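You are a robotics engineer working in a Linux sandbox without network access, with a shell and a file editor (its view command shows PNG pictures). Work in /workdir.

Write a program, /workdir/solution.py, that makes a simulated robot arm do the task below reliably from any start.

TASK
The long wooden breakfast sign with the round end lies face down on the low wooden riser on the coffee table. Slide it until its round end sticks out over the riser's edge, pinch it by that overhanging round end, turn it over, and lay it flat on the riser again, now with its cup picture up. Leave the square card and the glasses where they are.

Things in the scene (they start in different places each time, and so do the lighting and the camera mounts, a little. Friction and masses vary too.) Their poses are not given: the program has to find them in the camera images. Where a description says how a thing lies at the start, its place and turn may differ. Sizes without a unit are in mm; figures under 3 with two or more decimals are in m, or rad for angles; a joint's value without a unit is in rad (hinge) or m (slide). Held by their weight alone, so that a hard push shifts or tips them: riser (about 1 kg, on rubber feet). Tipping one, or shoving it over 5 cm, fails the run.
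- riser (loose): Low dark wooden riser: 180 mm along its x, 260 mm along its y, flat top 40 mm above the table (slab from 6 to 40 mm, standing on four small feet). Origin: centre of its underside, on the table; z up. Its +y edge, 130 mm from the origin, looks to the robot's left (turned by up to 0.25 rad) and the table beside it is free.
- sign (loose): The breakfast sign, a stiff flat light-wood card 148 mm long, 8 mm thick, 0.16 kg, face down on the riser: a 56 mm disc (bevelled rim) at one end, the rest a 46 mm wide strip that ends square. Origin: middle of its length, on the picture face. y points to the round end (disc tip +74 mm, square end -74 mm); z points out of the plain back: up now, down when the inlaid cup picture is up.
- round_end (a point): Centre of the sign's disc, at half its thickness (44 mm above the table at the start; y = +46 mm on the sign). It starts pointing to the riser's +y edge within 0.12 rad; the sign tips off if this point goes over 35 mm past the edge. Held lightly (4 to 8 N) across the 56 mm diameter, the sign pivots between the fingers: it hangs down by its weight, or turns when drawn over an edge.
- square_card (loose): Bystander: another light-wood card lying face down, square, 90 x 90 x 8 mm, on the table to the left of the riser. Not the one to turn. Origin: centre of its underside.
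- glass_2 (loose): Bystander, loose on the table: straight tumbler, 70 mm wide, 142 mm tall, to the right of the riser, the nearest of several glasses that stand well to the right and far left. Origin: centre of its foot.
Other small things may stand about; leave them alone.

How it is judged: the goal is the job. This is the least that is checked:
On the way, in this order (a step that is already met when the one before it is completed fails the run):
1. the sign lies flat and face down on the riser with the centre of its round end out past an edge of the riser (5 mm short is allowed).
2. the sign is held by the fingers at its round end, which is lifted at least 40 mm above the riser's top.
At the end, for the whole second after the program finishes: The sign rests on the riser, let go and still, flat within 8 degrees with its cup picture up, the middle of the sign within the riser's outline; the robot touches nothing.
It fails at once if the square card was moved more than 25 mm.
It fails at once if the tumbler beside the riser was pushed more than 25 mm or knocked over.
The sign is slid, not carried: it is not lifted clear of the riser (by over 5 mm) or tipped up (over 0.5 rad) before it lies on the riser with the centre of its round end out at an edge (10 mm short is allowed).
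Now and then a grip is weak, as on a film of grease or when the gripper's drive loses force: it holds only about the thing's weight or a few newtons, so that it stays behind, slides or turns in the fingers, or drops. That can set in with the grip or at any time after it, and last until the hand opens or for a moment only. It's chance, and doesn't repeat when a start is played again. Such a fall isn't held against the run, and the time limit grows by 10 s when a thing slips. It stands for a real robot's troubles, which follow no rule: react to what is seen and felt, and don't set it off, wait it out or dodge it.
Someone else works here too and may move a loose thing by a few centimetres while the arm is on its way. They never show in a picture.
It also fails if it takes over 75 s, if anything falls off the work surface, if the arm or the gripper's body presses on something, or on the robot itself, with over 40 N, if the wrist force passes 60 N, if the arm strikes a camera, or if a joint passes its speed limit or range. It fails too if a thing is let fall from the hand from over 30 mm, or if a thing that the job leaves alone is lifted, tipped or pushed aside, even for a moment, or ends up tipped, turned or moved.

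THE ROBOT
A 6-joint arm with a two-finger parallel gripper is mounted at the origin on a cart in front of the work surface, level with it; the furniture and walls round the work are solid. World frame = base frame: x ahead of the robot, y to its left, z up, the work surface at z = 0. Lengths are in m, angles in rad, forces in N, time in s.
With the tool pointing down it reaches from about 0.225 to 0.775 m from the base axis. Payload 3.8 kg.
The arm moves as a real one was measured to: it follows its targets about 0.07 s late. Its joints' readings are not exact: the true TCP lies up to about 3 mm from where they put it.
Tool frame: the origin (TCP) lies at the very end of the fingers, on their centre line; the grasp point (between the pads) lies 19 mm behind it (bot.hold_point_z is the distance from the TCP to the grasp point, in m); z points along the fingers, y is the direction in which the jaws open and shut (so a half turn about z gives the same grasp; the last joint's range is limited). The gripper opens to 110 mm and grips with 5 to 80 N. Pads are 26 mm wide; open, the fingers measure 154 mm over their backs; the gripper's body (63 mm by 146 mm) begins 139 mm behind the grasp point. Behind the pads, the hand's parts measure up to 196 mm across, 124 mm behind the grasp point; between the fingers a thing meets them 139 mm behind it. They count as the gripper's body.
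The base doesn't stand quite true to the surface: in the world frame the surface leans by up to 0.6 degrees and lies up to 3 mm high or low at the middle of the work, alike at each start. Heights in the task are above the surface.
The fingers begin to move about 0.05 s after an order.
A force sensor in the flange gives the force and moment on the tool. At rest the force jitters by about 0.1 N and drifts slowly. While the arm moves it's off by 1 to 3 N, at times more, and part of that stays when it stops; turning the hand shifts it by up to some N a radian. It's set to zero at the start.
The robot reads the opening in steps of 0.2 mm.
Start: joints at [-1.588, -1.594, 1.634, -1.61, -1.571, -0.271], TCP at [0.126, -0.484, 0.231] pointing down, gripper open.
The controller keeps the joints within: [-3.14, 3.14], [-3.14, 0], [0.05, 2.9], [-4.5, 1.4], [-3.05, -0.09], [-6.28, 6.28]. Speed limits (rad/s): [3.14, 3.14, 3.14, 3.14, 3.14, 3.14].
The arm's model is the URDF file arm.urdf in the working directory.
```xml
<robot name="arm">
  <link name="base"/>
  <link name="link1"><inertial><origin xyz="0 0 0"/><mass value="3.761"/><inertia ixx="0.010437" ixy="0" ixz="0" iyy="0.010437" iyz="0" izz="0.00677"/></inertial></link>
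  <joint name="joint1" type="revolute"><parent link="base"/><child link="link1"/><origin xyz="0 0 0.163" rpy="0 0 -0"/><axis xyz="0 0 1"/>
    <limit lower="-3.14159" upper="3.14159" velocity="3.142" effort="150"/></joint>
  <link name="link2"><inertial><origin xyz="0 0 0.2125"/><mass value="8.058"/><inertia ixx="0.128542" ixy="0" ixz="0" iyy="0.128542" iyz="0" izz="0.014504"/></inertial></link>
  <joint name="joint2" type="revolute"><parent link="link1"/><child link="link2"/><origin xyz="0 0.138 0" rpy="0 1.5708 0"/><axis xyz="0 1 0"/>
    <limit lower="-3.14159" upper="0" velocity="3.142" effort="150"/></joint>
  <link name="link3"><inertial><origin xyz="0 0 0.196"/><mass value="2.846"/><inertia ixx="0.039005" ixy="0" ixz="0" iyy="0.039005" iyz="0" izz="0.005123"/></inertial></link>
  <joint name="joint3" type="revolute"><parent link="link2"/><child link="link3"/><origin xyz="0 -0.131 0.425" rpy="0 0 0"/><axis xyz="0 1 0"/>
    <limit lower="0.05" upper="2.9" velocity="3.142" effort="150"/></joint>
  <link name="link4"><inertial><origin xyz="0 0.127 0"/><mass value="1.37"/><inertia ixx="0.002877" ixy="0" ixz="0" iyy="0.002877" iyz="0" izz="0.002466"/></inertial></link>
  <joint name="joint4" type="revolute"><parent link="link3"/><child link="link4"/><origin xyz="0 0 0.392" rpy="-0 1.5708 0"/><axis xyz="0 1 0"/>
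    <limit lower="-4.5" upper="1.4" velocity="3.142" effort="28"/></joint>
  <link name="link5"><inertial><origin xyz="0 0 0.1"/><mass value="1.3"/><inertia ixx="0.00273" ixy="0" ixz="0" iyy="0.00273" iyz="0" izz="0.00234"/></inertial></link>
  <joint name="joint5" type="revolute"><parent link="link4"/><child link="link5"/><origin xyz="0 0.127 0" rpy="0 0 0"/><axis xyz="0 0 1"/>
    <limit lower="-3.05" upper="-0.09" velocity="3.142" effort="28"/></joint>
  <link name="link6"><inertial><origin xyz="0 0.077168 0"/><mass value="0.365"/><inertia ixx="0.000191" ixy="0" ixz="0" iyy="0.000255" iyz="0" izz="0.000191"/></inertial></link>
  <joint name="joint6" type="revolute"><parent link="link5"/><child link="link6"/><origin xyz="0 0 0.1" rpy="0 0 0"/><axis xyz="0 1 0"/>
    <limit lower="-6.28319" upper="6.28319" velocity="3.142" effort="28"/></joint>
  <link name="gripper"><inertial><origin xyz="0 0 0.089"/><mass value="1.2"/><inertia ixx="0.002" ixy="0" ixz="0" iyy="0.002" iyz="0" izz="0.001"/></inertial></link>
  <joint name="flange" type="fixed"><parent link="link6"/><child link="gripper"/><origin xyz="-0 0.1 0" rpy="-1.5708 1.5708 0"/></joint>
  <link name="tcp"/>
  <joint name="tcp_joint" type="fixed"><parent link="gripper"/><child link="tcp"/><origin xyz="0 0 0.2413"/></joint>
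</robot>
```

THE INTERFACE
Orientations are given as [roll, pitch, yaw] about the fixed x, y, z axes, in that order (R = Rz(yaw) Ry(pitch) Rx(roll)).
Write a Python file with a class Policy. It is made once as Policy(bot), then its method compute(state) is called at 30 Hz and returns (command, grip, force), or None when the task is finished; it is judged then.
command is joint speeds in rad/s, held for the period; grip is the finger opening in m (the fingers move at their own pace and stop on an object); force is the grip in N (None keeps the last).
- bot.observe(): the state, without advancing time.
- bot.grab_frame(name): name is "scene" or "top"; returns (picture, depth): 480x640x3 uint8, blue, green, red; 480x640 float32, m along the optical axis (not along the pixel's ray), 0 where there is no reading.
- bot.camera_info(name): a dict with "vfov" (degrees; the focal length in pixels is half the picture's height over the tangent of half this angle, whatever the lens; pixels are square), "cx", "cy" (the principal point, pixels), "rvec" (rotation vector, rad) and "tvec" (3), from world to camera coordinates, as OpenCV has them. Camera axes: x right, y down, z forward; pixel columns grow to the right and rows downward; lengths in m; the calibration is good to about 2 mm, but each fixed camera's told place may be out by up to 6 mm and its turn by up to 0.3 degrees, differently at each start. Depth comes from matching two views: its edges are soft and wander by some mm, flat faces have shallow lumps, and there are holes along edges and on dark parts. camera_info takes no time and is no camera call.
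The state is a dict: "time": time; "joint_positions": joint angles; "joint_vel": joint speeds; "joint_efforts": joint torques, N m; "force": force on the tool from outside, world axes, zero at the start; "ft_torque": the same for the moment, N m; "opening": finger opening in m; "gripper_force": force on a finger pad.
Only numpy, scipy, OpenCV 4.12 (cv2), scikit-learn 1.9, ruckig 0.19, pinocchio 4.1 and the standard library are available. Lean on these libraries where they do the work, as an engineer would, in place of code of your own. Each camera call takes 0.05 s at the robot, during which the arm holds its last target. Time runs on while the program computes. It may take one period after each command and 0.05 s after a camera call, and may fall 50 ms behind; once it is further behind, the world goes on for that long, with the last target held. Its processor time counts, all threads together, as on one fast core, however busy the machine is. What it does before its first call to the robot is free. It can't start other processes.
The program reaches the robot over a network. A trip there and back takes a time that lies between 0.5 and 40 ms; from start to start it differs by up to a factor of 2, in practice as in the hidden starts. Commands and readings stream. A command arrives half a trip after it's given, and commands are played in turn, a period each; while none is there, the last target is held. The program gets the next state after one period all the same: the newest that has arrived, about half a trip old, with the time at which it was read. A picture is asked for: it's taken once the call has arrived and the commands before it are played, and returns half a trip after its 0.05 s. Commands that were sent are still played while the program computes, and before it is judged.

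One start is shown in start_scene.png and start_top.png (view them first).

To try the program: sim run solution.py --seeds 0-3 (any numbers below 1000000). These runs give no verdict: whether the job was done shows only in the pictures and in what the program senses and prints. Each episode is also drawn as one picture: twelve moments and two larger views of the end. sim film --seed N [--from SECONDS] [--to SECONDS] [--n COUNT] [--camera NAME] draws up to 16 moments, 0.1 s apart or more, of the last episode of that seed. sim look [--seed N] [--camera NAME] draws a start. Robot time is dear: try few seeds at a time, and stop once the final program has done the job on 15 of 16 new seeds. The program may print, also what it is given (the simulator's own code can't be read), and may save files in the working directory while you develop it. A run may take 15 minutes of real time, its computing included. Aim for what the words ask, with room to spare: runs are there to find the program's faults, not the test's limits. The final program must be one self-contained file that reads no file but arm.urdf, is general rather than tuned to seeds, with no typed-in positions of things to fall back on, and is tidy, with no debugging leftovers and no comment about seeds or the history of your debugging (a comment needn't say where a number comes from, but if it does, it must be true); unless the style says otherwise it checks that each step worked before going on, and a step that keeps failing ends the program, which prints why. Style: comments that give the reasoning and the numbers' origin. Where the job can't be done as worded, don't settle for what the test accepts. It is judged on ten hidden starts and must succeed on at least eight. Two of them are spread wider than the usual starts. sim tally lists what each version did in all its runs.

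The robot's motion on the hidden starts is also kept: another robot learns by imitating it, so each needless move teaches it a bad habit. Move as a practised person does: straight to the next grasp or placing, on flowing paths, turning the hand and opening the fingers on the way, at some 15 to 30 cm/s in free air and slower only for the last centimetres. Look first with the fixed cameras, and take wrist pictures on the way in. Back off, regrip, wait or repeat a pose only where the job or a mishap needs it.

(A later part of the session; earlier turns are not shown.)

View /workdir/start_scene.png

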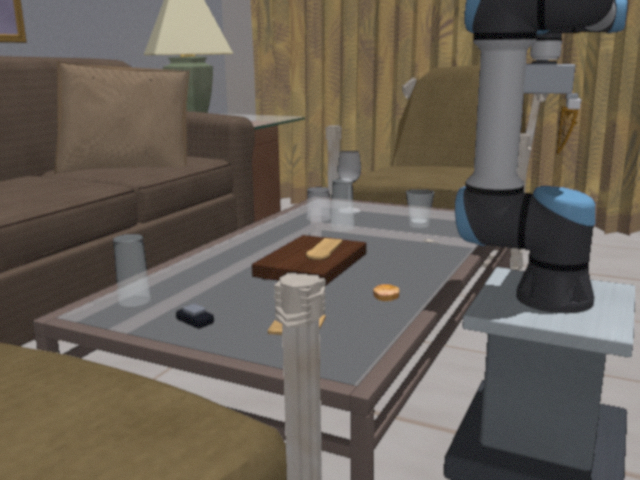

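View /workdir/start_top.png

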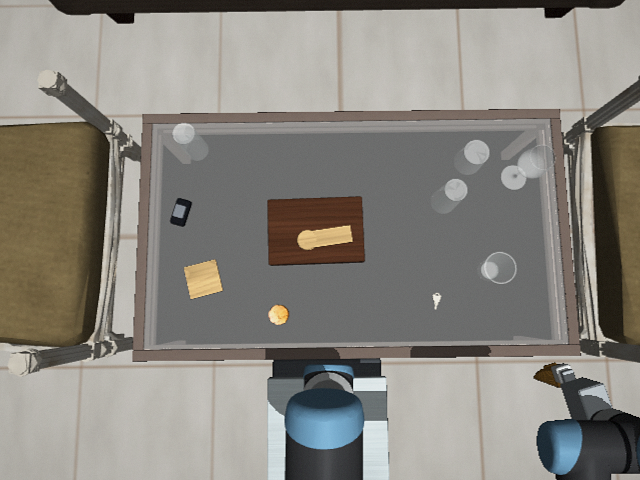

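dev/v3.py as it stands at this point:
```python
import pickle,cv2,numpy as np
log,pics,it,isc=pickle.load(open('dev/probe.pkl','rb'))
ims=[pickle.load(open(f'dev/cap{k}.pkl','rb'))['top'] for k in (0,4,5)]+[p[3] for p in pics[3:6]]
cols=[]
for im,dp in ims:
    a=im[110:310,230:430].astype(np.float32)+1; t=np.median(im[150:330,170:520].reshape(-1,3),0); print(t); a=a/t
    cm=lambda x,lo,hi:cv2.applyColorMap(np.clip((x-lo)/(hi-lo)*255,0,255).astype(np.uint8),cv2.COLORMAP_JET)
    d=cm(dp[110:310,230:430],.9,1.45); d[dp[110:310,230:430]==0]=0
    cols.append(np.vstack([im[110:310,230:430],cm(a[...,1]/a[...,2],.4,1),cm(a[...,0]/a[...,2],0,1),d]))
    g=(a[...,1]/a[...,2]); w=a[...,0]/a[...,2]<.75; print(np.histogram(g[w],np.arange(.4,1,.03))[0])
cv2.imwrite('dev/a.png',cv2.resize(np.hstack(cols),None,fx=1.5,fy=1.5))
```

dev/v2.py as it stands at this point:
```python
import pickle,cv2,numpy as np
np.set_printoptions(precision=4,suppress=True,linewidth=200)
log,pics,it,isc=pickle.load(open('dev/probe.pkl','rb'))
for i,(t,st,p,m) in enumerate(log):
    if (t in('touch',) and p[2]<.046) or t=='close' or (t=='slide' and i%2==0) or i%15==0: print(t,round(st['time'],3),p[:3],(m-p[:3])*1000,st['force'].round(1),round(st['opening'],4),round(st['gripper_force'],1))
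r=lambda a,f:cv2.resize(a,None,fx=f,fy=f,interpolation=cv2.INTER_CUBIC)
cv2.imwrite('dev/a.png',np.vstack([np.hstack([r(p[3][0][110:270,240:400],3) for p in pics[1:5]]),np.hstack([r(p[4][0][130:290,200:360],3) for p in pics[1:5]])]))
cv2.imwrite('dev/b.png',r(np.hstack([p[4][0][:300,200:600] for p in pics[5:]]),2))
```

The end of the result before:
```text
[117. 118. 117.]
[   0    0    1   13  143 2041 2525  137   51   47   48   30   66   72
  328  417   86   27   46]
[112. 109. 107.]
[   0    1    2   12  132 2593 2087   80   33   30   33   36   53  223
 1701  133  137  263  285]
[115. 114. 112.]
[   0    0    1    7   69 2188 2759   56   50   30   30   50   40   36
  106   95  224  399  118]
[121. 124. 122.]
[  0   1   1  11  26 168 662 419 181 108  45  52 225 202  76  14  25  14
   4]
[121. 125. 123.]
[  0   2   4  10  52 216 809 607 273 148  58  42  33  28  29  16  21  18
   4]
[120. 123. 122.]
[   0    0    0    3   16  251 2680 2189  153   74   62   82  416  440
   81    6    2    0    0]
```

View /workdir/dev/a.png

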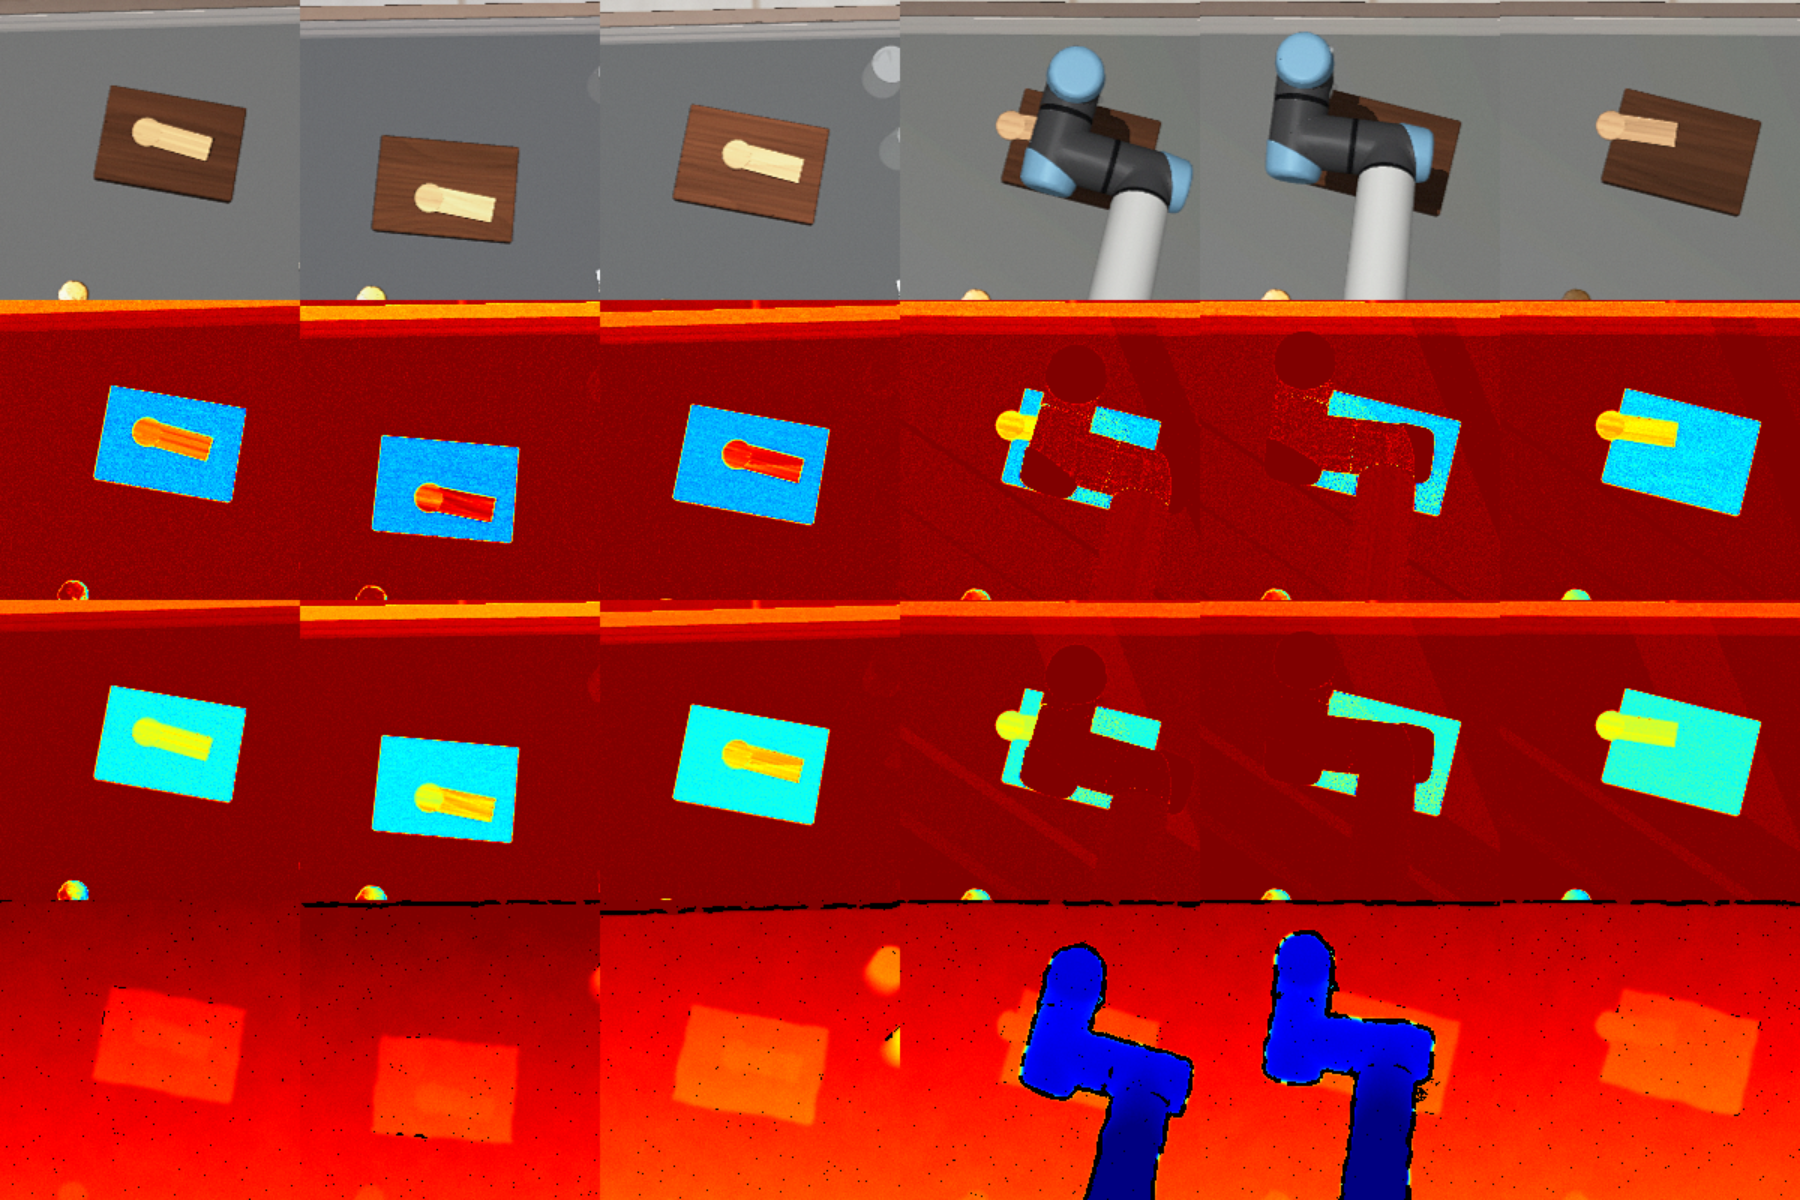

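```bash
cd /workdir; cat > solution.py <<'E'
"""Turn the breakfast sign over on its riser.

The hand points straight down throughout, with the jaws across the sign.
 1. Slide: hold the strip near its square end and slide the sign until the disc overhangs.
 2. Pinch the overhanging disc across its diameter, lightly, so that it is a hinge.
 3. Turn the sign like a page: the square end stays on the riser and the disc is led over it
    on a half circle. The riser carries part of the weight, and if the grip fails the sign
    only topples on to the riser.
 4. Let go, withdraw, and check in the top camera that the cup shows.
After a mishap the robot looks at how the sign lies and carries on from there.
"""
from dataclasses import dataclass

import cv2
import numpy as np
import pinocchio as pin
from ruckig import InputParameter, Ruckig, Trajectory
from scipy.optimize import least_squares

DT = 1 / 30

# Sizes from the task description (m).
RISER_HALF = np.array([0.090, 0.130])
RISER_TOP = 0.040
THICKNESS = 0.008
DISC_RADIUS = 0.028
STRIP_WIDTH = 0.046
REACH = 0.120           # from the disc's centre to the square end: 46 + 74 mm
DISC_TO_MIDDLE = 0.046

# The blue cap on top of the wrist, on the tool's axis: its height over the TCP.
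CAP_HEIGHT = 0.390

HOLD_BACK = 0.100       # the strip is held this far behind the disc, which stays in view
OVERHANG = 0.020        # disc's centre past the edge: over half a pad (13 mm), well under the 35 mm that tips it
OVERHANG_OK = (0.014, 0.028)
PINCH_DEPTH = 0.008     # fingertips below the disc's mid-plane
PRESS = 0.002
OPEN = 0.086            # 20 mm beside the strip: more than the camera's worst offset (6 mm + 0.3 degrees)
SLIDE_FORCE = 15.0
PINCH_FORCE = 6.0       # middle of the 4 to 8 N at which the sign pivots

FAST, WORK, CREEP = 0.30, 0.18, 0.02    # m/s: in free air, with the sign, feeling for a surface
MAX_TRIES = 4


class Mishap(Exception):
    """A step did not work; the robot can look again and carry on."""


def unit(angle):
    return np.array([np.cos(angle), np.sin(angle)])


def wrap(angle, period=2 * np.pi):
    return (angle + period / 2) % period - period / 2


def bezier(*controls):
    """Points along the Bezier curve with these control points (de Casteljau)."""
    u = np.linspace(0, 1, 200)[:, None]
    points = [np.asarray(c, float) for c in controls]
    while len(points) > 1:
        points = [(1 - u) * a + u * b for a, b in zip(points, points[1:])]
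    return points[0]


@dataclass
class Frame:
    """A place in the table's plane; heading is the direction of the thing's own y axis."""
    origin: np.ndarray
    heading: float

    @property
    def axes(self):
        return np.array([unit(self.heading - np.pi / 2), unit(self.heading)])

    def local(self, xy):
        return (xy - self.origin) @ self.axes.T

    def world(self, xy):
        return self.origin + np.asarray(xy) @ self.axes


@dataclass
class Sign(Frame):
    """Origin at the disc's centre, heading from the square end to the disc."""
    disc_height: float      # of the disc's underside, over the table
    end_height: float       # of the square end's underside
    whole: bool             # none of it was hidden
    cup_up: bool

    @property
    def flat_on_riser(self):
        # Depth is lumpy by a few mm; a sign that has tipped off is some 40 mm lower at one end.
        return max(abs(self.disc_height - RISER_TOP), abs(self.end_height - RISER_TOP)) < 0.014


def box_distance(p, half):
    d = np.abs(p) - half
    return np.linalg.norm(np.maximum(d, 0), axis=1) + np.minimum(d.max(axis=1), 0)


def riser_distance(p):
    return box_distance(p, RISER_HALF)


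def sign_distance(p):
    strip = box_distance(p + [0, REACH / 2], [STRIP_WIDTH / 2, REACH / 2])
    return np.minimum(strip, np.linalg.norm(p, axis=1) - DISC_RADIUS)


def fit_outline(points, distance, guess):
    """Fit a known outline to edge points. Returns its frame and the share of points on it.

    Blur makes a mask a little too fat or thin all round, so a swell is fitted as well.
    """
    def residuals(x):
        return np.r_[distance(Frame(x[:2], x[2]).local(points)) - x[3], 3 * x[3]]

    fit = least_squares(residuals, [*guess.origin, guess.heading, 0.0], loss="soft_l1",
                        f_scale=0.0015, x_scale=[1, 1, 15, 1], max_nfev=25, xtol=1e-4)
    return Frame(fit.x[:2], fit.x[2]), np.mean(np.abs(fit.fun) < 0.004)


def disc_kernel(size):
    return cv2.getStructuringElement(cv2.MORPH_ELLIPSE, (size, size))


def blobs(mask, min_area):
    """The mask's connected parts, largest first."""
    _, labels, stats, _ = cv2.connectedComponentsWithStats(mask.astype(np.uint8))
    areas = stats[1:, cv2.CC_STAT_AREA]
    return [labels == k + 1 for k in np.argsort(-areas) if areas[k] >= min_area]


class Eye:
    """Finds the riser and the sign in the top camera (about 2.7 mm a pixel).

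    Outlines come from colour, which is sharp; depth only tells what is high and what is low.
    """

    def __init__(self, info):
        self.rotation = cv2.Rodrigues(np.asarray(info["rvec"], float))[0]
        self.centre = -self.rotation.T @ np.asarray(info["tvec"], float)
        self.focal = 240 / np.tan(np.radians(info["vfov"]) / 2)
        self.principal = np.array([info["cx"], info["cy"]])
        pixels = np.dstack(np.meshgrid(np.arange(640), np.arange(480)))
        self.ray_z = self.rays(pixels)[..., 2].astype(np.float32)
        self.shift = np.zeros(2)    # correction to the camera's told place
        self.table_z = self.table_colour = self.riser = None

    def rays(self, pixels):
        xy = (pixels - self.principal) / self.focal
        return np.concatenate([xy, np.ones_like(xy[..., :1])], axis=-1) @ self.rotation

    def on_plane(self, pixels, z):
        rays = self.rays(np.asarray(pixels, float))
        scale = (z - self.centre[2]) / rays[..., 2]
        return self.centre[:2] + self.shift + rays[..., :2] * scale[..., None]

    def pixel(self, point):
        p = self.rotation @ (point - self.centre - [*self.shift, 0])
        return self.principal + self.focal * p[:2] / p[2]

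    def align_on_wrist(self, picture, tcp):
        """Cancel the camera's offset (up to 13 mm, half a pad) by where it sees the wrist's cap."""
        cap = tcp + [0, 0, CAP_HEIGHT]
        u, v = np.round(self.pixel(cap)).astype(int)
        half = 36   # pixels; the cap's radius is about 20
        window = picture[max(v - half, 0):v + half, max(u - half, 0):u + half].astype(np.float32)
        if window.shape[:2] != (2 * half, 2 * half):
            return
        found = blobs(window[..., 0] > 1.2 * window[..., 2] + 10, 800)
        if found:
            pixel = np.argwhere(found[0]).mean(axis=0)[::-1] + [u - half, v - half]
            shift = self.shift + cap[:2] - self.on_plane(pixel, cap[2])
            if np.linalg.norm(shift) < 0.020:
                self.shift = shift

    def read(self, picture, depth, expected=None):
        """Update self.riser and return the sign, or None if it cannot be made out.

        With the place where the disc is expected, a view of the round end alone is enough.
        """
        z = cv2.medianBlur(depth, 3) * self.ray_z + np.float32(self.centre[2])
        if self.table_z is None:
            table = np.abs(z) < 0.015
            if not table.any():
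                return None
            self.table_z = np.median(z[table])
            self.table_colour = np.median(picture[table], axis=0).astype(np.float32)
        height = z - self.table_z
        # Holes come out at the camera's height, so they count as hidden along with the arm.
        hidden = cv2.morphologyEx((height > 0.08).astype(np.uint8), cv2.MORPH_OPEN, disc_kernel(5))
        hidden = cv2.dilate(hidden, disc_kernel(5)) > 0
        low = ~hidden & (height > -0.02)

        # Ratios to the grey table's colour hold in any light and in the arm's shadow. Measured:
        # green/red is about 0.6 on the riser and 0.8 or more on the sign; blue/red is 0.4 and 0.6.
        # In bright light the sign washes out, but then it is far brighter than the table.
        blue, green, red = cv2.split(cv2.GaussianBlur(picture, (3, 3), 0.6) / self.table_colour)
        dark_wood = low & (green < 0.70 * red) & (blue < 0.70 * red)
        light_wood = low & ~dark_wood & ((blue < 0.78 * red) | (red > 1.7))
        light_wood = cv2.morphologyEx(light_wood.astype(np.uint8), cv2.MORPH_OPEN, disc_kernel(5)) > 0

        self.find_riser(dark_wood & (height > 0.015), dark_wood, hidden | light_wood)
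        if self.riser is None:
            return None
        return self.find_sign(light_wood, hidden, height, red, expected)

    @staticmethod
    def edge_pixels(mask, ignore):
        """The mask's outer edge, without the parts within two pixels of `ignore`."""
        contours, _ = cv2.findContours(mask.astype(np.uint8), cv2.RETR_EXTERNAL, cv2.CHAIN_APPROX_NONE)
        pixels = np.concatenate(contours)[:, 0]
        ignore = cv2.dilate(ignore.astype(np.uint8), disc_kernel(5))
        return pixels[ignore[pixels[:, 1], pixels[:, 0]] == 0]

    def find_riser(self, raised, dark_wood, covered):
        parts = [b for b in blobs(dark_wood, 60) if raised[b].mean() > 0.5]
        guess = self.riser
        if guess is None and parts:
            points = self.on_plane(np.argwhere(parts[0])[:, ::-1], RISER_TOP)
            centre, (a, b), degrees = cv2.minAreaRect(points.astype(np.float32))
            long_side = np.radians(degrees) + (np.pi / 2 if b > a else 0)
            guess = Frame(np.array(centre), np.pi / 2 + wrap(long_side - np.pi / 2, np.pi))
        if not parts:
            return
        points = self.on_plane(self.edge_pixels(np.any(parts, axis=0), covered), RISER_TOP)
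        points = points[riser_distance(guess.local(points)) < 0.06]
        if len(points) > 40:
            riser, share = fit_outline(points, riser_distance, guess)
            if share > 0.7:
                self.riser = riser

    def find_sign(self, light_wood, hidden, height, brightness, expected):
        for blob in blobs(light_wood, 150):
            contours, _ = cv2.findContours(blob.astype(np.uint8), cv2.RETR_EXTERNAL, cv2.CHAIN_APPROX_NONE)
            blob = cv2.drawContours(np.zeros(blob.shape, np.uint8), contours, -1, 1, cv2.FILLED)
            pixels = np.argwhere(blob)[:, ::-1]
            heights = height[blob > 0]
            top = float(np.clip(np.median(heights), THICKNESS, RISER_TOP + THICKNESS))
            body = self.on_plane(pixels, top)
            if np.linalg.norm(body.mean(axis=0) - self.riser.origin) > 0.30:
                continue
            edge = self.on_plane(self.edge_pixels(blob, hidden), top)
            if len(edge) < 30:
                continue
            # The disc is the widest part, so its centre is the point farthest from the edge.
            widest = cv2.minMaxLoc(cv2.distanceTransform(blob, cv2.DIST_L2, 5))[3]
            disc = self.on_plane(widest, top)
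            away = disc - body.mean(axis=0)
            frame, share = fit_outline(edge, sign_distance, Frame(disc, np.arctan2(away[1], away[0])))
            local = frame.local(body)
            seen = -local[:, 1].min()       # how much of the strip shows
            whole = seen > REACH - 0.012
            near = expected is not None and np.linalg.norm(frame.origin - expected) < 0.07
            if share < 0.85 or not (whole or near):
                continue
            inner = (sign_distance(local) < -0.006) & (heights < 0.08)
            slope, level = np.polyfit(local[inner, 1], heights[inner], 1)
            if not whole:
                slope, level = 0.0, top
            shades = brightness[blob > 0][inner]
            cup_up = np.mean(shades < 0.7 * np.percentile(shades, 80)) > 0.04
            return Sign(frame.origin, frame.heading, level - THICKNESS,
                        level - slope * REACH - THICKNESS, whole, cup_up)
        return None


class Arm:
    """Streams joint speeds that lead the hand, pointing down, through poses (x, y, z, yaw).

    Yaw is the heading of the tool's x axis; the jaws close at right angles to it.
    """

    def __init__(self):
        self.model = pin.buildModelFromUrdf("arm.urdf")
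        self.data = self.model.createData()
        self.tcp = self.model.getFrameId("tcp")
        self.q = self.pose = None       # the targets sent so far
        self.speed = 0.0

    def placement(self, q):
        pin.framesForwardKinematics(self.model, self.data, q)
        return self.data.oMf[self.tcp].copy()

    def start_at(self, q):
        self.q = np.array(q, float)
        now = self.placement(self.q)
        self.pose = np.r_[now.translation, np.arctan2(now.rotation[1, 0], now.rotation[0, 0])]

    def yaw_for(self, heading):
        """The jaws are symmetric: take whichever of the two yaws needs less turning."""
        return self.pose[3] + wrap(heading - self.pose[3], np.pi)

    def step(self, pose):
        """Joint speeds that bring the target to `pose` in one period."""
        goal = pin.rpy.rpyToMatrix(np.pi, 0, pose[3])
        q = self.q.copy()
        for _ in range(3):
            now = self.placement(q)
            error = np.r_[pose[:3] - now.translation, pin.log3(goal @ now.rotation.T)]
            jacobian = pin.computeFrameJacobian(self.model, self.data, q, self.tcp, pin.LOCAL_WORLD_ALIGNED)
            q += jacobian.T @ np.linalg.solve(jacobian @ jacobian.T + 1e-5 * np.eye(6), error)
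        speeds = (q - self.q) / DT
        speeds /= max(1.0, np.abs(speeds).max() / 2.5)      # 80 % of the joints' limit
        self.q = self.q + speeds * DT
        self.pose = np.array(pose, float)
        return speeds

    def follow(self, path, speed, end_speed=0.0):
        """Run along a dense path with a jerk-limited speed profile."""
        # A radian of yaw counts as 0.15 m, which keeps the wrist under 2 rad/s.
        lengths = np.linalg.norm(np.diff(path, axis=0) * [1, 1, 1, 0.15], axis=1)
        along = np.r_[0, np.cumsum(lengths)]
        request, profile = InputParameter(1), Trajectory(1)
        request.current_position, request.current_velocity = [0.0], [self.speed]
        request.target_position, request.target_velocity = [along[-1]], [end_speed]
        request.max_velocity, request.max_acceleration, request.max_jerk = [speed], [0.8], [6.0]
        Ruckig(1).calculate(request, profile)
        count = max(1, int(np.ceil(profile.duration / DT)))
        for t in np.linspace(0, profile.duration, count + 1)[1:]:
            s = profile.at_time(t)[0][0]
            self.speed = 0.0
            yield self.step(np.array([np.interp(s, along, column) for column in path.T]))
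        self.speed = end_speed

    def curve(self, *controls, speed, end_speed=0.0):
        return self.follow(bezier(self.pose, *controls), speed, end_speed)

    def hold(self, seconds):
        self.speed = 0.0
        for _ in range(round(seconds / DT)):
            yield np.zeros(6)


class Policy:
    """Each step is a generator of joint speeds; compute() takes one value per period."""

    def __init__(self, bot):
        self.arm = Arm()
        self.bot = bot
        self.eye = Eye(bot.camera_info("top"))
        self.state = None
        self.grip, self.force = 0.110, SLIDE_FORCE
        self.surface = RISER_TOP    # TCP height at which the fingertips meet the riser
        self.job = self.run()

    def compute(self, state):
        self.state = state
        speeds = next(self.job, None)
        return None if speeds is None else (speeds, self.grip, self.force)

    def tcp(self):
        return self.arm.placement(self.state["joint_positions"]).translation

    def look(self, expected=None, align=False):
        picture, depth = self.bot.grab_frame("top")
        if align:
            self.eye.align_on_wrist(picture, self.arm.pose[:3])
        return self.eye.read(picture, depth, expected)

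    def run(self):
        self.arm.start_at(self.state["joint_positions"])
        sign = self.look()
        sign = yield from self.reach_strip(sign)
        sign = yield from self.slide(sign)
        yield from self.pinch(sign)
        yield from self.turn(sign)
        yield from self.withdraw()
        print(self.look())

    def close(self, force):
        self.grip, self.force = 0.0, force
        yield from self.arm.hold(0.2)
        for _ in range(20):
            if self.state["gripper_force"] > 0.7 * force:
                break
            yield from self.arm.hold(DT)

    def reach_strip(self, sign):
        arm = self.arm
        self.grip = OPEN
        over = np.r_[sign.world([0, -HOLD_BACK]), self.surface + 0.035, arm.yaw_for(sign.heading)]
        above = np.r_[over[:2], max(arm.pose[2], over[2] + 0.03), over[3]]
        yield from arm.curve(0.3 * arm.pose + 0.7 * above, above, over, speed=FAST, end_speed=0.04)
        sign = self.look(sign.origin, align=True)
        low = np.r_[sign.world([0, -HOLD_BACK]), self.surface + 0.008, arm.yaw_for(sign.heading)]
        above = np.r_[low[:2], over[2] - 0.005, low[3]]
        yield from arm.curve(above, above, low, speed=0.12, end_speed=CREEP)
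        while self.state["gripper_force"] < 0.5:
            if arm.pose[2] < RISER_TOP - 0.014:
                raise Mishap("no riser under the fingers")
            yield arm.step(arm.pose - [0, 0, CREEP * DT, 0])
        self.surface = self.tcp()[2]
        yield arm.step(np.r_[arm.pose[:2], self.surface + 0.0015, arm.pose[3]])
        yield from self.close(SLIDE_FORCE)
        return sign

    def slide(self, sign):
        arm, riser = self.arm, self.eye.riser
        across = np.clip(riser.local(sign.origin)[0], -0.015, 0.015)
        disc = riser.world([across, RISER_HALF[1] + OVERHANG])
        goal = np.r_[disc - HOLD_BACK * unit(riser.heading), arm.pose[2], arm.yaw_for(riser.heading)]
        yield from arm.curve(goal, speed=WORK)
        yield from arm.hold(0.1)
        sign = self.look(disc, align=True)
        print("held", Frame(arm.pose[:2], riser.heading).local(sign.origin), sign.heading - riser.heading,
              "over", self.eye.riser.local(sign.origin), "shift", self.eye.shift, self.surface)
        held = Frame(arm.pose[:2], riser.heading)
        sign.origin, sign.heading = held.world([0, held.local(sign.origin)[1]]), riser.heading
        return sign

    def pinch(self, sign):
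        arm = self.arm
        self.grip = OPEN
        yield from arm.hold(0.1)
        goal = np.r_[sign.origin, self.surface + THICKNESS / 2 - PINCH_DEPTH, arm.pose[3]]
        above = np.r_[sign.origin, self.surface + 0.012, arm.pose[3]]
        yield from arm.curve(arm.pose + [0, 0, 0.008, 0], above, above, above, goal, speed=WORK)
        yield from self.close(PINCH_FORCE)

    def turn(self, sign):
        arm = self.arm
        angle = np.linspace(0, np.pi, 200)
        roll = THICKNESS * angle / np.pi
        forward = REACH * (np.cos(angle) - 1) - roll
        forward += 0.03 * np.clip((angle - 2.2) / (np.pi - 2.2), 0, 1) ** 2
        end = self.surface + 0.0015 - arm.pose[2]
        up = (REACH - THICKNESS / 2 - PRESS) * np.sin(angle) + end * np.clip((angle - 2.2) / (np.pi - 2.2), 0, 1) ** 2
        path = arm.pose + np.c_[np.outer(forward, unit(sign.heading)), up, 0 * up]
        yield from arm.follow(path, WORK)
        yield from arm.hold(0.1)
        self.grip = OPEN
        yield from arm.hold(0.2)

    def withdraw(self):
        arm = self.arm
        up = arm.pose + [0, 0, 0.07, 0]
        yield from arm.curve(up, up + [-0.17, 0, 0.04, 0], speed=FAST)
E
cat > dev/log.py <<'E'

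import pickle as _pk, os as _os
_P=Policy
class _Bot:
    def __init__(s,b,o): s.b=b; s.o=o
    def __getattr__(s,n): return getattr(s.b,n)
    def grab_frame(s,n):
        r=s.b.grab_frame(n); s.o.pics.append((n,s.o.state['time'],s.o.arm.pose.copy(),r)); return r
class Policy(_P):
    def __init__(s,bot):
        s.pics=[]; s.rows=[]; s.info=bot.camera_info('top'); _P.__init__(s,_Bot(bot,s))
    def compute(s,st):
        try: r=_P.compute(s,st)
        except Exception:
            import traceback; print(traceback.format_exc()); r=None
        g=s.job; names=[]
        while g is not None and hasattr(g,'gi_code'): names.append(g.gi_code.co_name); g=g.gi_yieldfrom
        s.rows.append(('/'.join(names[1:]),st,s.arm.pose.copy(),s.tcp().copy(),s.grip))
        if r is None:
            key='%05d'%(int(abs(s.info['tvec'][1])*1e7)%100000); print('log',key)
            _pk.dump((s.rows,s.pics,s.info),open(f'/workdir/dev/log_{key}.pkl','wb'))
        return r
E
cat > dev/off.py <<'E'
import sys,pickle,time; sys.path.insert(0,'.')
from solution import *
for k in range(6):
    d=pickle.load(open(f'dev/cap{k}.pkl','rb')); e=Eye(d['top_info']); t=time.process_time(); s=e.read(*d['top']); print(round(time.process_time()-t,3),e.riser,s,e.riser.local(s.origin))
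log,pics,it,isc=pickle.load(open('dev/probe.pkl','rb')); e=Eye(it); s=None
for p in pics:
    if p[0] in('hover','grip','slid'): e.align_on_wrist(p[3][0],p[2][:3])
    t=time.process_time();r=e.read(*p[3],expected=None if s is None else s.origin+[0,.03]); s=r or s
    print(p[0],round(time.process_time()-t,3),e.shift,e.riser,r, Frame(p[2][:2],p[2][3]+np.pi/2).local(s.origin))
E
python dev/off.py
```

```text
0.053 Frame(origin=array([ 0.59823105, -0.05727488]), heading=np.float64(1.364827710309592)) Sign(origin=array([ 0.61955443, -0.01501598]), heading=np.float64(1.261723676850936), disc_height=np.float64(0.03948435550194177), end_height=np.float64(0.04122973504563146), whole=np.True_, cup_up=np.False_) [0.01223008 0.04572665]
0.064 Frame(origin=array([ 0.58245324, -0.00569401]), heading=np.float64(1.7940882973240684)) Sign(origin=array([0.56708762, 0.02196944]), heading=np.float64(1.7688677572823497), disc_height=np.float64(0.041036725264872335), end_height=np.float64(0.03766187027725428), whole=np.True_, cup_up=np.False_) [-0.00885833  0.03037925]
0.047 Frame(origin=array([ 0.59908239, -0.06177858]), heading=np.float64(1.3257022611857194)) Sign(origin=array([ 0.62996132, -0.01271949]), heading=np.float64(1.3807543709315442), disc_height=np.float64(0.04065725686375499), end_height=np.float64(0.038737747659969346), whole=np.True_, cup_up=np.False_) [0.01805202 0.05508563]
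0.043 Frame(origin=array([0.57890413, 0.04554426]), heading=np.float64(1.6143548897112496)) Sign(origin=array([0.55835913, 0.07555354]), heading=np.float64(1.5308022795996947), disc_height=np.float64(0.04019444535711868), end_height=np.float64(0.03788610623144249), whole=np.True_, cup_up=np.False_) [-0.01921876  0.03087544]
0.074 Frame(origin=array([ 0.52056097, -0.01278648]), heading=np.float64(1.4597546965447636)) Sign(origin=array([0.50296629, 0.01788459]), heading=np.float64(1.3586522658511324), disc_height=np.float64(0.04265178864877538), end_height=np.float64(0.038922527126288145), whole=np.True_, cup_up=np.False_) [-0.02088509  0.02853244]
0.05 Frame(origin=array([ 0.57868451, -0.0306167 ]), heading=np.float64(1.355814333456498)) Sign(origin=array([ 0.59574432, -0.0053907 ]), heading=np.float64(1.2786233240512914), disc_height=np.float64(0.03931454110470481), end_height=np.float64(0.039482228953055386), whole=np.True_, cup_up=np.False_) [0.01128565 0.02828467]
start 0.037 [0. 0.] Frame(origin=array([ 0.59908239, -0.06177858]), heading=np.float64(1.3257022611857194)) Sign(origin=array([ 0.62996132, -0.01271949]), heading=np.float64(1.3807543709315442), disc_height=np.float64(0.04065725686375499), end_height=np.float64(0.038737747659969346), whole=np.True_, cup_up=np.False_) [0.60658212 0.32951744]
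hover 0.033 [0.00052519 0.00098411] Frame(origin=array([ 0.59931989, -0.06184417]), heading=np.float64(1.3251396283261052)) Sign(origin=array([ 0.63072835, -0.01160385]), heading=np.float64(1.3838268783096734), disc_height=0.03799308967590332, end_height=0.03799308967590332, whole=np.False_, cup_up=np.False_) [0.00070861 0.10268967]
grip 0.03 [0.00050463 0.00099585] Frame(origin=array([ 0.59983262, -0.06135541]), heading=np.float64(1.331212447065654)) Sign(origin=array([ 0.63063565, -0.01083751]), heading=np.float64(1.4499040313683256), disc_height=0.03893937301635742, end_height=0.03893937301635742, whole=np.False_, cup_up=np.False_) [0.00047281 0.1034247 ]
slid 0.031 [0.00015613 0.00204698] Frame(origin=array([ 0.59926766, -0.06007233]), heading=np.float64(1.3302459935053341)) Sign(origin=array([0.64573962, 0.06879844]), heading=np.float64(1.4803632367063517), disc_height=0.04000000041723251, end_height=0.04000000041723251, whole=np.False_, cup_up=np.False_) [0.0002603  0.10448004]
disc 0.025 [0.00015613 0.00204698] Frame(origin=array([ 0.59976558, -0.05814342]), heading=np.float64(1.3259782150082329)) None [0.0002603  0.00748004]
show 0.032 [0.00015613 0.00204698] Frame(origin=array([ 0.59936499, -0.05951084]), heading=np.float64(1.3267709977652313)) Sign(origin=array([0.646138  , 0.06849645]), heading=np.float64(1.425002409309624), disc_height=np.float64(0.04184694254425581), end_height=np.float64(0.03805022408915867), whole=np.True_, cup_up=np.False_) [ 0.36287765 -0.3186887 ]
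show2 0.033 [0.00015613 0.00204698] Frame(origin=array([ 0.59937613, -0.05946951]), heading=np.float64(1.3263359317614778)) Sign(origin=array([0.64598499, 0.06846363]), heading=np.float64(1.4260560297667872), disc_height=np.float64(0.041239911227243777), end_height=np.float64(0.03914672406125606), whole=np.True_, cup_up=np.False_) [-0.21010319 -0.43478013]
```

```bash
cd /workdir; cat solution.py dev/log.py > dev/t.py; sim run dev/t.py --seeds 1-2
```

```text
seed 1: ran (8.97 s)
  peaks (forces smoothed over 0.04 s; joint_speed as a share of its limit): {'wrist_N': 6.59, 'joint_speed': 0.24}
  printed:
    Traceback (most recent call last):
      File "/workdir/dev/t.py", line 455, in compute
        try: r=_P.compute(s,st)
               ~~~~~~~~~~^^^^^^
      File "/workdir/dev/t.py", line 353, in compute
        speeds = next(self.job, None)
      File "/workdir/dev/t.py", line 369, in run
        sign = yield from self.slide(sign)
               ^^^^^^^^^^^^^^^^^^^^^^^^^^^
      File "/workdir/dev/t.py", line 410, in slide
        print("held", Frame(arm.pose[:2], riser.heading).local(sign.origin), sign.heading - riser.heading,
                                                               ^^^^^^^^^^^
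    AttributeError: 'NoneType' object has no attribute 'origin'
    
    log 79411
seed 2: ran (11.83 s)
  peaks (forces smoothed over 0.04 s; joint_speed as a share of its limit): {'wrist_N': 5.15, 'joint_speed': 0.3}
  printed:
    held [0.00102248 0.10254128] 0.41741033145425654 over [0.01626259 0.14684271] shift [-0.00089913  0.00129995] 0.03898490848905395
    Sign(origin=array([ 0.59946805, -0.12780402]), heading=np.float64(1.3731816431056627), disc_height=np.float64(0.040232053786892825), end_height=np.float64(0.03670955938456678), whole=np.True_, cup_up=np.False_)
    log 51057
seed 1 drawn, picture: /workdir/pics/film_9_1.png
seed 2 drawn, picture: /workdir/pics/film_9_2.png
2 run
```

View /workdir/pics/film_9_2.png

```bash
cd /workdir; cat > dev/show.py <<'E'
import pickle,cv2,numpy as np,sys
sys.path.insert(0,'.')
from solution import Eye
np.set_printoptions(precision=4,suppress=True,linewidth=200)
out=[]
for key in sys.argv[2:]:
    rows,pics,info=pickle.load(open(f'dev/log_{key}.pkl','rb'))
    for i,(t,st,p,m,g) in enumerate(rows):
        if sys.argv[1]!='-' and any(a in t for a in sys.argv[1].split(',')) and i%2==0: print(t,round(st['time'],2),m,st['force'].round(1),st['ft_torque'].round(2),round(st['opening'],4),round(st['gripper_force'],1))
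    ims=[p[3][0][120:320,210:410] for p in pics if p[0]=='top']
    ims+=[ims[0]*0]*(-len(ims)%4)
    for i in range(0,len(ims),4): out.append(np.hstack(ims[i:i+4]))
cv2.imwrite('dev/a.png',cv2.resize(np.vstack(out),None,fx=2.3,fy=2.3,interpolation=cv2.INTER_CUBIC))
E
python dev/show.py turn,close 51057 79411; sim film --seed 2 --from 6 --to 10 --n 16
```

View /workdir/dev/a.png

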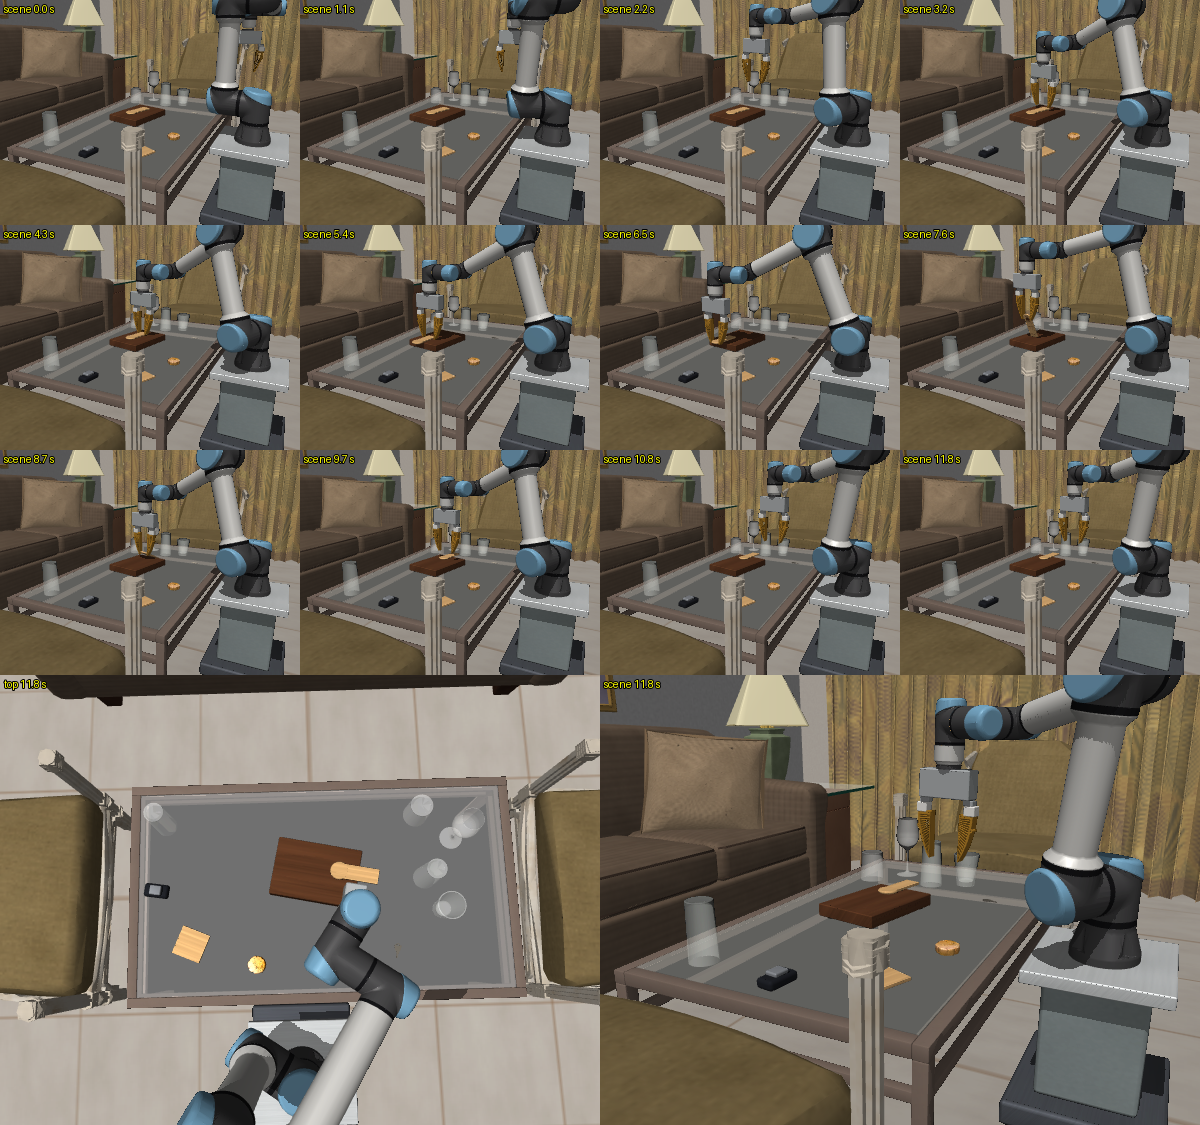

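```text
reach_strip/close/hold 3.92 [ 0.5904 -0.1099  0.0385] [-0.7 -0.3  5.3] [ 0.13  0.33 -0.02] 0.0859 3.3
reach_strip/close/hold 3.99 [ 0.5904 -0.11    0.0401] [-0.2 -0.6  0.4] [-0.02 -0.01 -0.01] 0.0812 0.0
reach_strip/close/hold 4.06 [ 0.5904 -0.11    0.0405] [-0.7 -0.6  0.6] [ 0.08  0.41 -0.02] 0.0601 1.0
pinch/close/hold 6.33 [0.6392 0.089  0.0357] [-0.3 -0.8 -0.8] [-0.01  0.   -0.02] 0.0859 0.0
pinch/close/hold 6.39 [0.6393 0.0889 0.0349] [-0.4 -0.9 -0.3] [-0.02 -0.01 -0.01] 0.0859 0.0
pinch/close/hold 6.46 [0.6394 0.0888 0.0349] [-0.6 -0.9  0.2] [-0.01 -0.02 -0.02] 0.0718 0.0
turn/follow 6.53 [0.6395 0.0888 0.0349] [-0.9 -1.4 -1. ] [-0.02 -0.02 -0.01] 0.0532 5.1
turn/follow 6.59 [0.6395 0.0888 0.0349] [-0.4 -0.8 -0.5] [-0.01 -0.08 -0.01] 0.0532 6.0
turn/follow 6.66 [0.6393 0.0888 0.0351] [-0.6 -1.1 -1.5] [-0.   -0.05 -0.  ] 0.0532 6.0
turn/follow 6.72 [0.6392 0.0887 0.0367] [ 0.  -0.1 -2.6] [-0.01 -0.05  0.01] 0.0532 6.0
turn/follow 6.79 [0.639  0.0884 0.041 ] [ 0.3 -0.  -2.9] [ 0.03 -0.04 -0.  ] 0.0532 6.0
turn/follow 6.86 [0.6388 0.0875 0.0486] [ 0.2 -0.  -2.1] [ 0.1  -0.02 -0.01] 0.0532 6.0
turn/follow 6.92 [0.6385 0.0855 0.0589] [ 0.1 -0.2 -0.6] [ 0.13 -0.   -0.02] 0.0532 6.0
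turn/follow 6.99 [0.6379 0.0821 0.0701] [-0.2 -0.9 -1.3] [ 0.12 -0.03 -0.01] 0.0532 6.0
turn/follow 7.06 [0.6371 0.0776 0.0811] [-0.1  0.  -1.4] [ 0.11 -0.03 -0.01] 0.0532 6.0
turn/follow 7.12 [0.6359 0.0719 0.0915] [ 0.9  0.  -1. ] [ 0.1  -0.04 -0.01] 0.0532 6.0
turn/follow 7.19 [0.6345 0.0652 0.1012] [ 0.3 -0.1 -1.3] [ 0.1  -0.03 -0.01] 0.0532 6.0
turn/follow 7.26 [0.633  0.0576 0.1102] [-0.3 -0.7 -0.7] [ 0.09 -0.03 -0.01] 0.0532 6.0
turn/follow 7.33 [0.6312 0.0492 0.1184] [-1.2 -0.1 -1.4] [ 0.08 -0.03 -0.01] 0.0532 6.0
turn/follow 7.39 [0.6293 0.04   0.1257] [-1.  -0.1 -1.5] [ 0.09 -0.03 -0.01] 0.0532 6.0
turn/follow 7.46 [0.6272 0.0302 0.132 ] [-0.  -0.6 -1.2] [ 0.08 -0.02 -0.01] 0.0532 6.0
turn/follow 7.53 [0.6251 0.0198 0.1374] [ 0.6  0.  -0.3] [ 0.06 -0.03 -0.01] 0.0532 6.0
turn/follow 7.59 [0.6228 0.0091 0.1417] [ 0.2 -0.7 -0.2] [ 0.05 -0.02 -0.01] 0.0532 6.0
turn/follow 7.66 [ 0.6205 -0.0021  0.1451] [ 0.7 -0.6 -1.1] [ 0.05 -0.   -0.01] 0.0532 6.0
turn/follow 7.72 [ 0.6181 -0.0135  0.1473] [-0.6 -1.  -2.5] [ 0.04 -0.01 -0.02] 0.0532 6.0
turn/follow 7.79 [ 0.6157 -0.025   0.1486] [-0.9  0.1 -1.4] [ 0.04 -0.01 -0.01] 0.0532 6.0
turn/follow 7.86 [ 0.6132 -0.0366  0.1487] [-1.7 -1.1 -1. ] [-0.   -0.   -0.01] 0.0532 6.0
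turn/follow 7.92 [ 0.6108 -0.0482  0.1478] [-1.  -0.8 -0.7] [-0.02 -0.01 -0.01] 0.0532 6.0
turn/follow 7.99 [ 0.6084 -0.0597  0.1459] [-1.1  1.6  2.7] [ 0.43 -0.14  0.  ] 0.0529 6.0
turn/follow 8.06 [ 0.6062 -0.0709  0.1429] [-0.8 -0.   1.3] [ 0.1  -0.05  0.  ] 0.0532 6.0
turn/follow 8.12 [ 0.6039 -0.0818  0.1389] [0.1 0.  1.4] [ 0.05 -0.05 -0.01] 0.0532 6.0
turn/follow 8.19 [ 0.6017 -0.0923  0.1338] [ 0.4 -0.8  0.4] [ 0.04 -0.03 -0.  ] 0.0532 6.0
turn/follow 8.26 [ 0.5996 -0.1023  0.1277] [-0.2 -0.2 -0.4] [ 0.01 -0.03 -0.01] 0.0532 6.0
turn/follow 8.32 [ 0.5976 -0.1116  0.1206] [-0.7 -1.3 -0.5] [-0.26  0.06 -0.01] 0.0532 6.0
turn/follow 8.39 [ 0.5959 -0.1198  0.1121] [ 0.3 -1.4 -1.3] [-0.23  0.03 -0.02] 0.0532 6.0
turn/follow 8.46 [ 0.5945 -0.1266  0.1025] [ 0.8 -2.2 -0.8] [-0.29  0.04 -0.02] 0.0532 6.0
turn/follow 8.53 [ 0.5935 -0.1314  0.0918] [ 0.2 -2.4 -0.4] [-0.34  0.04 -0.02] 0.0532 6.0
turn/follow 8.59 [ 0.5929 -0.134   0.0803] [ 0.1 -2.4 -1.8] [-0.37  0.05 -0.02] 0.0532 6.0
turn/follow 8.66 [ 0.5929 -0.134   0.0685] [-0.  -1.6 -1. ] [-0.33  0.04 -0.02] 0.0532 6.0
turn/follow 8.72 [ 0.5932 -0.1319  0.0575] [ 1.  -1.8 -2.2] [-0.21  0.03 -0.02] 0.0532 6.0
turn/follow 8.79 [ 0.5937 -0.1288  0.0489] [-0.2 -1.8 -0.4] [-0.26  0.03 -0.02] 0.0532 6.0
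turn/follow 8.86 [ 0.5941 -0.1263  0.0434] [-0.8 -1.1 -1.1] [-0.14  0.03 -0.01] 0.0532 6.0
turn/hold 8.93 [ 0.5945 -0.1249  0.041 ] [-0.5 -0.9 -1.1] [-0.12  0.04 -0.01] 0.0532 6.0
turn/hold 8.99 [ 0.5946 -0.1246  0.0403] [-0.9 -1.  -0.1] [-0.15  0.11 -0.02] 0.0532 6.0
turn/hold 9.06 [ 0.5947 -0.1246  0.0404] [-0.8 -1.1  0.1] [-0.12  0.15 -0.04] 0.0532 6.0
turn/hold 9.12 [ 0.5947 -0.1246  0.0404] [-0.2 -1.  -0.1] [-0.   -0.   -0.01] 0.0579 0.0
turn/hold 9.19 [ 0.5948 -0.1246  0.0405] [-0.3 -0.9  0.1] [-0.02 -0.01 -0.02] 0.0766 0.0
reach_strip/close/hold 5.22 [ 0.5054 -0.0555  0.038 ] [-6.   0.6  7.8] [0.02 0.4  0.01] 0.0859 3.7
reach_strip/close/hold 5.28 [ 0.5053 -0.0554  0.0387] [-5.1 -0.1  1.8] [0.04 0.19 0.03] 0.0859 0.8
reach_strip/close/hold 5.35 [ 0.5054 -0.0554  0.0399] [-4.2 -0.6  0.3] [-0.02  0.01  0.03] 0.0744 0.0
reach_strip/close/hold 5.42 [ 0.5053 -0.0554  0.0401] [-4.  -0.4 -0. ] [-0.02  0.02  0.03] 0.0503 0.0
reach_strip/close/hold 5.48 [ 0.5053 -0.0554  0.04  ] [-4.3 -0.2 -0.1] [-0.02  0.02  0.03] 0.0234 0.0
reach_strip/close/hold 5.55 [ 0.5053 -0.0554  0.04  ] [-4.3 -0.5  0.1] [-0.02  0.02  0.03] 0.0059 0.0
reach_strip/close/hold 5.62 [ 0.5053 -0.0554  0.04  ] [-4.2 -0.5  0.1] [-0.02  0.02  0.03] 0.0015 0.0
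reach_strip/close/hold 5.68 [ 0.5053 -0.0554  0.04  ] [-4.3 -0.6  0.1] [-0.02  0.02  0.03] 0.0004 0.0
reach_strip/close/hold 5.75 [ 0.5053 -0.0554  0.04  ] [-4.1 -0.4  0. ] [-0.02  0.02  0.02] 0.0004 0.0
reach_strip/close/hold 5.82 [ 0.5053 -0.0554  0.04  ] [-4.2 -0.5  0. ] [-0.02  0.02  0.03] 0.0004 0.0
reach_strip/close/hold 5.88 [ 0.5053 -0.0554  0.04  ] [-4.3 -0.4  0. ] [-0.02  0.02  0.03] 0.0004 0.0
reach_strip/close/hold 5.95 [ 0.5053 -0.0554  0.04  ] [-4.3 -0.4 -0.1] [-0.02  0.02  0.03] 0.0004 0.0
reach_strip/close/hold 6.02 [ 0.5053 -0.0554  0.04  ] [-4.2 -0.4 -0. ] [-0.01  0.02  0.03] 0.0004 0.0
picture: /workdir/pics/part_0_2.png
```

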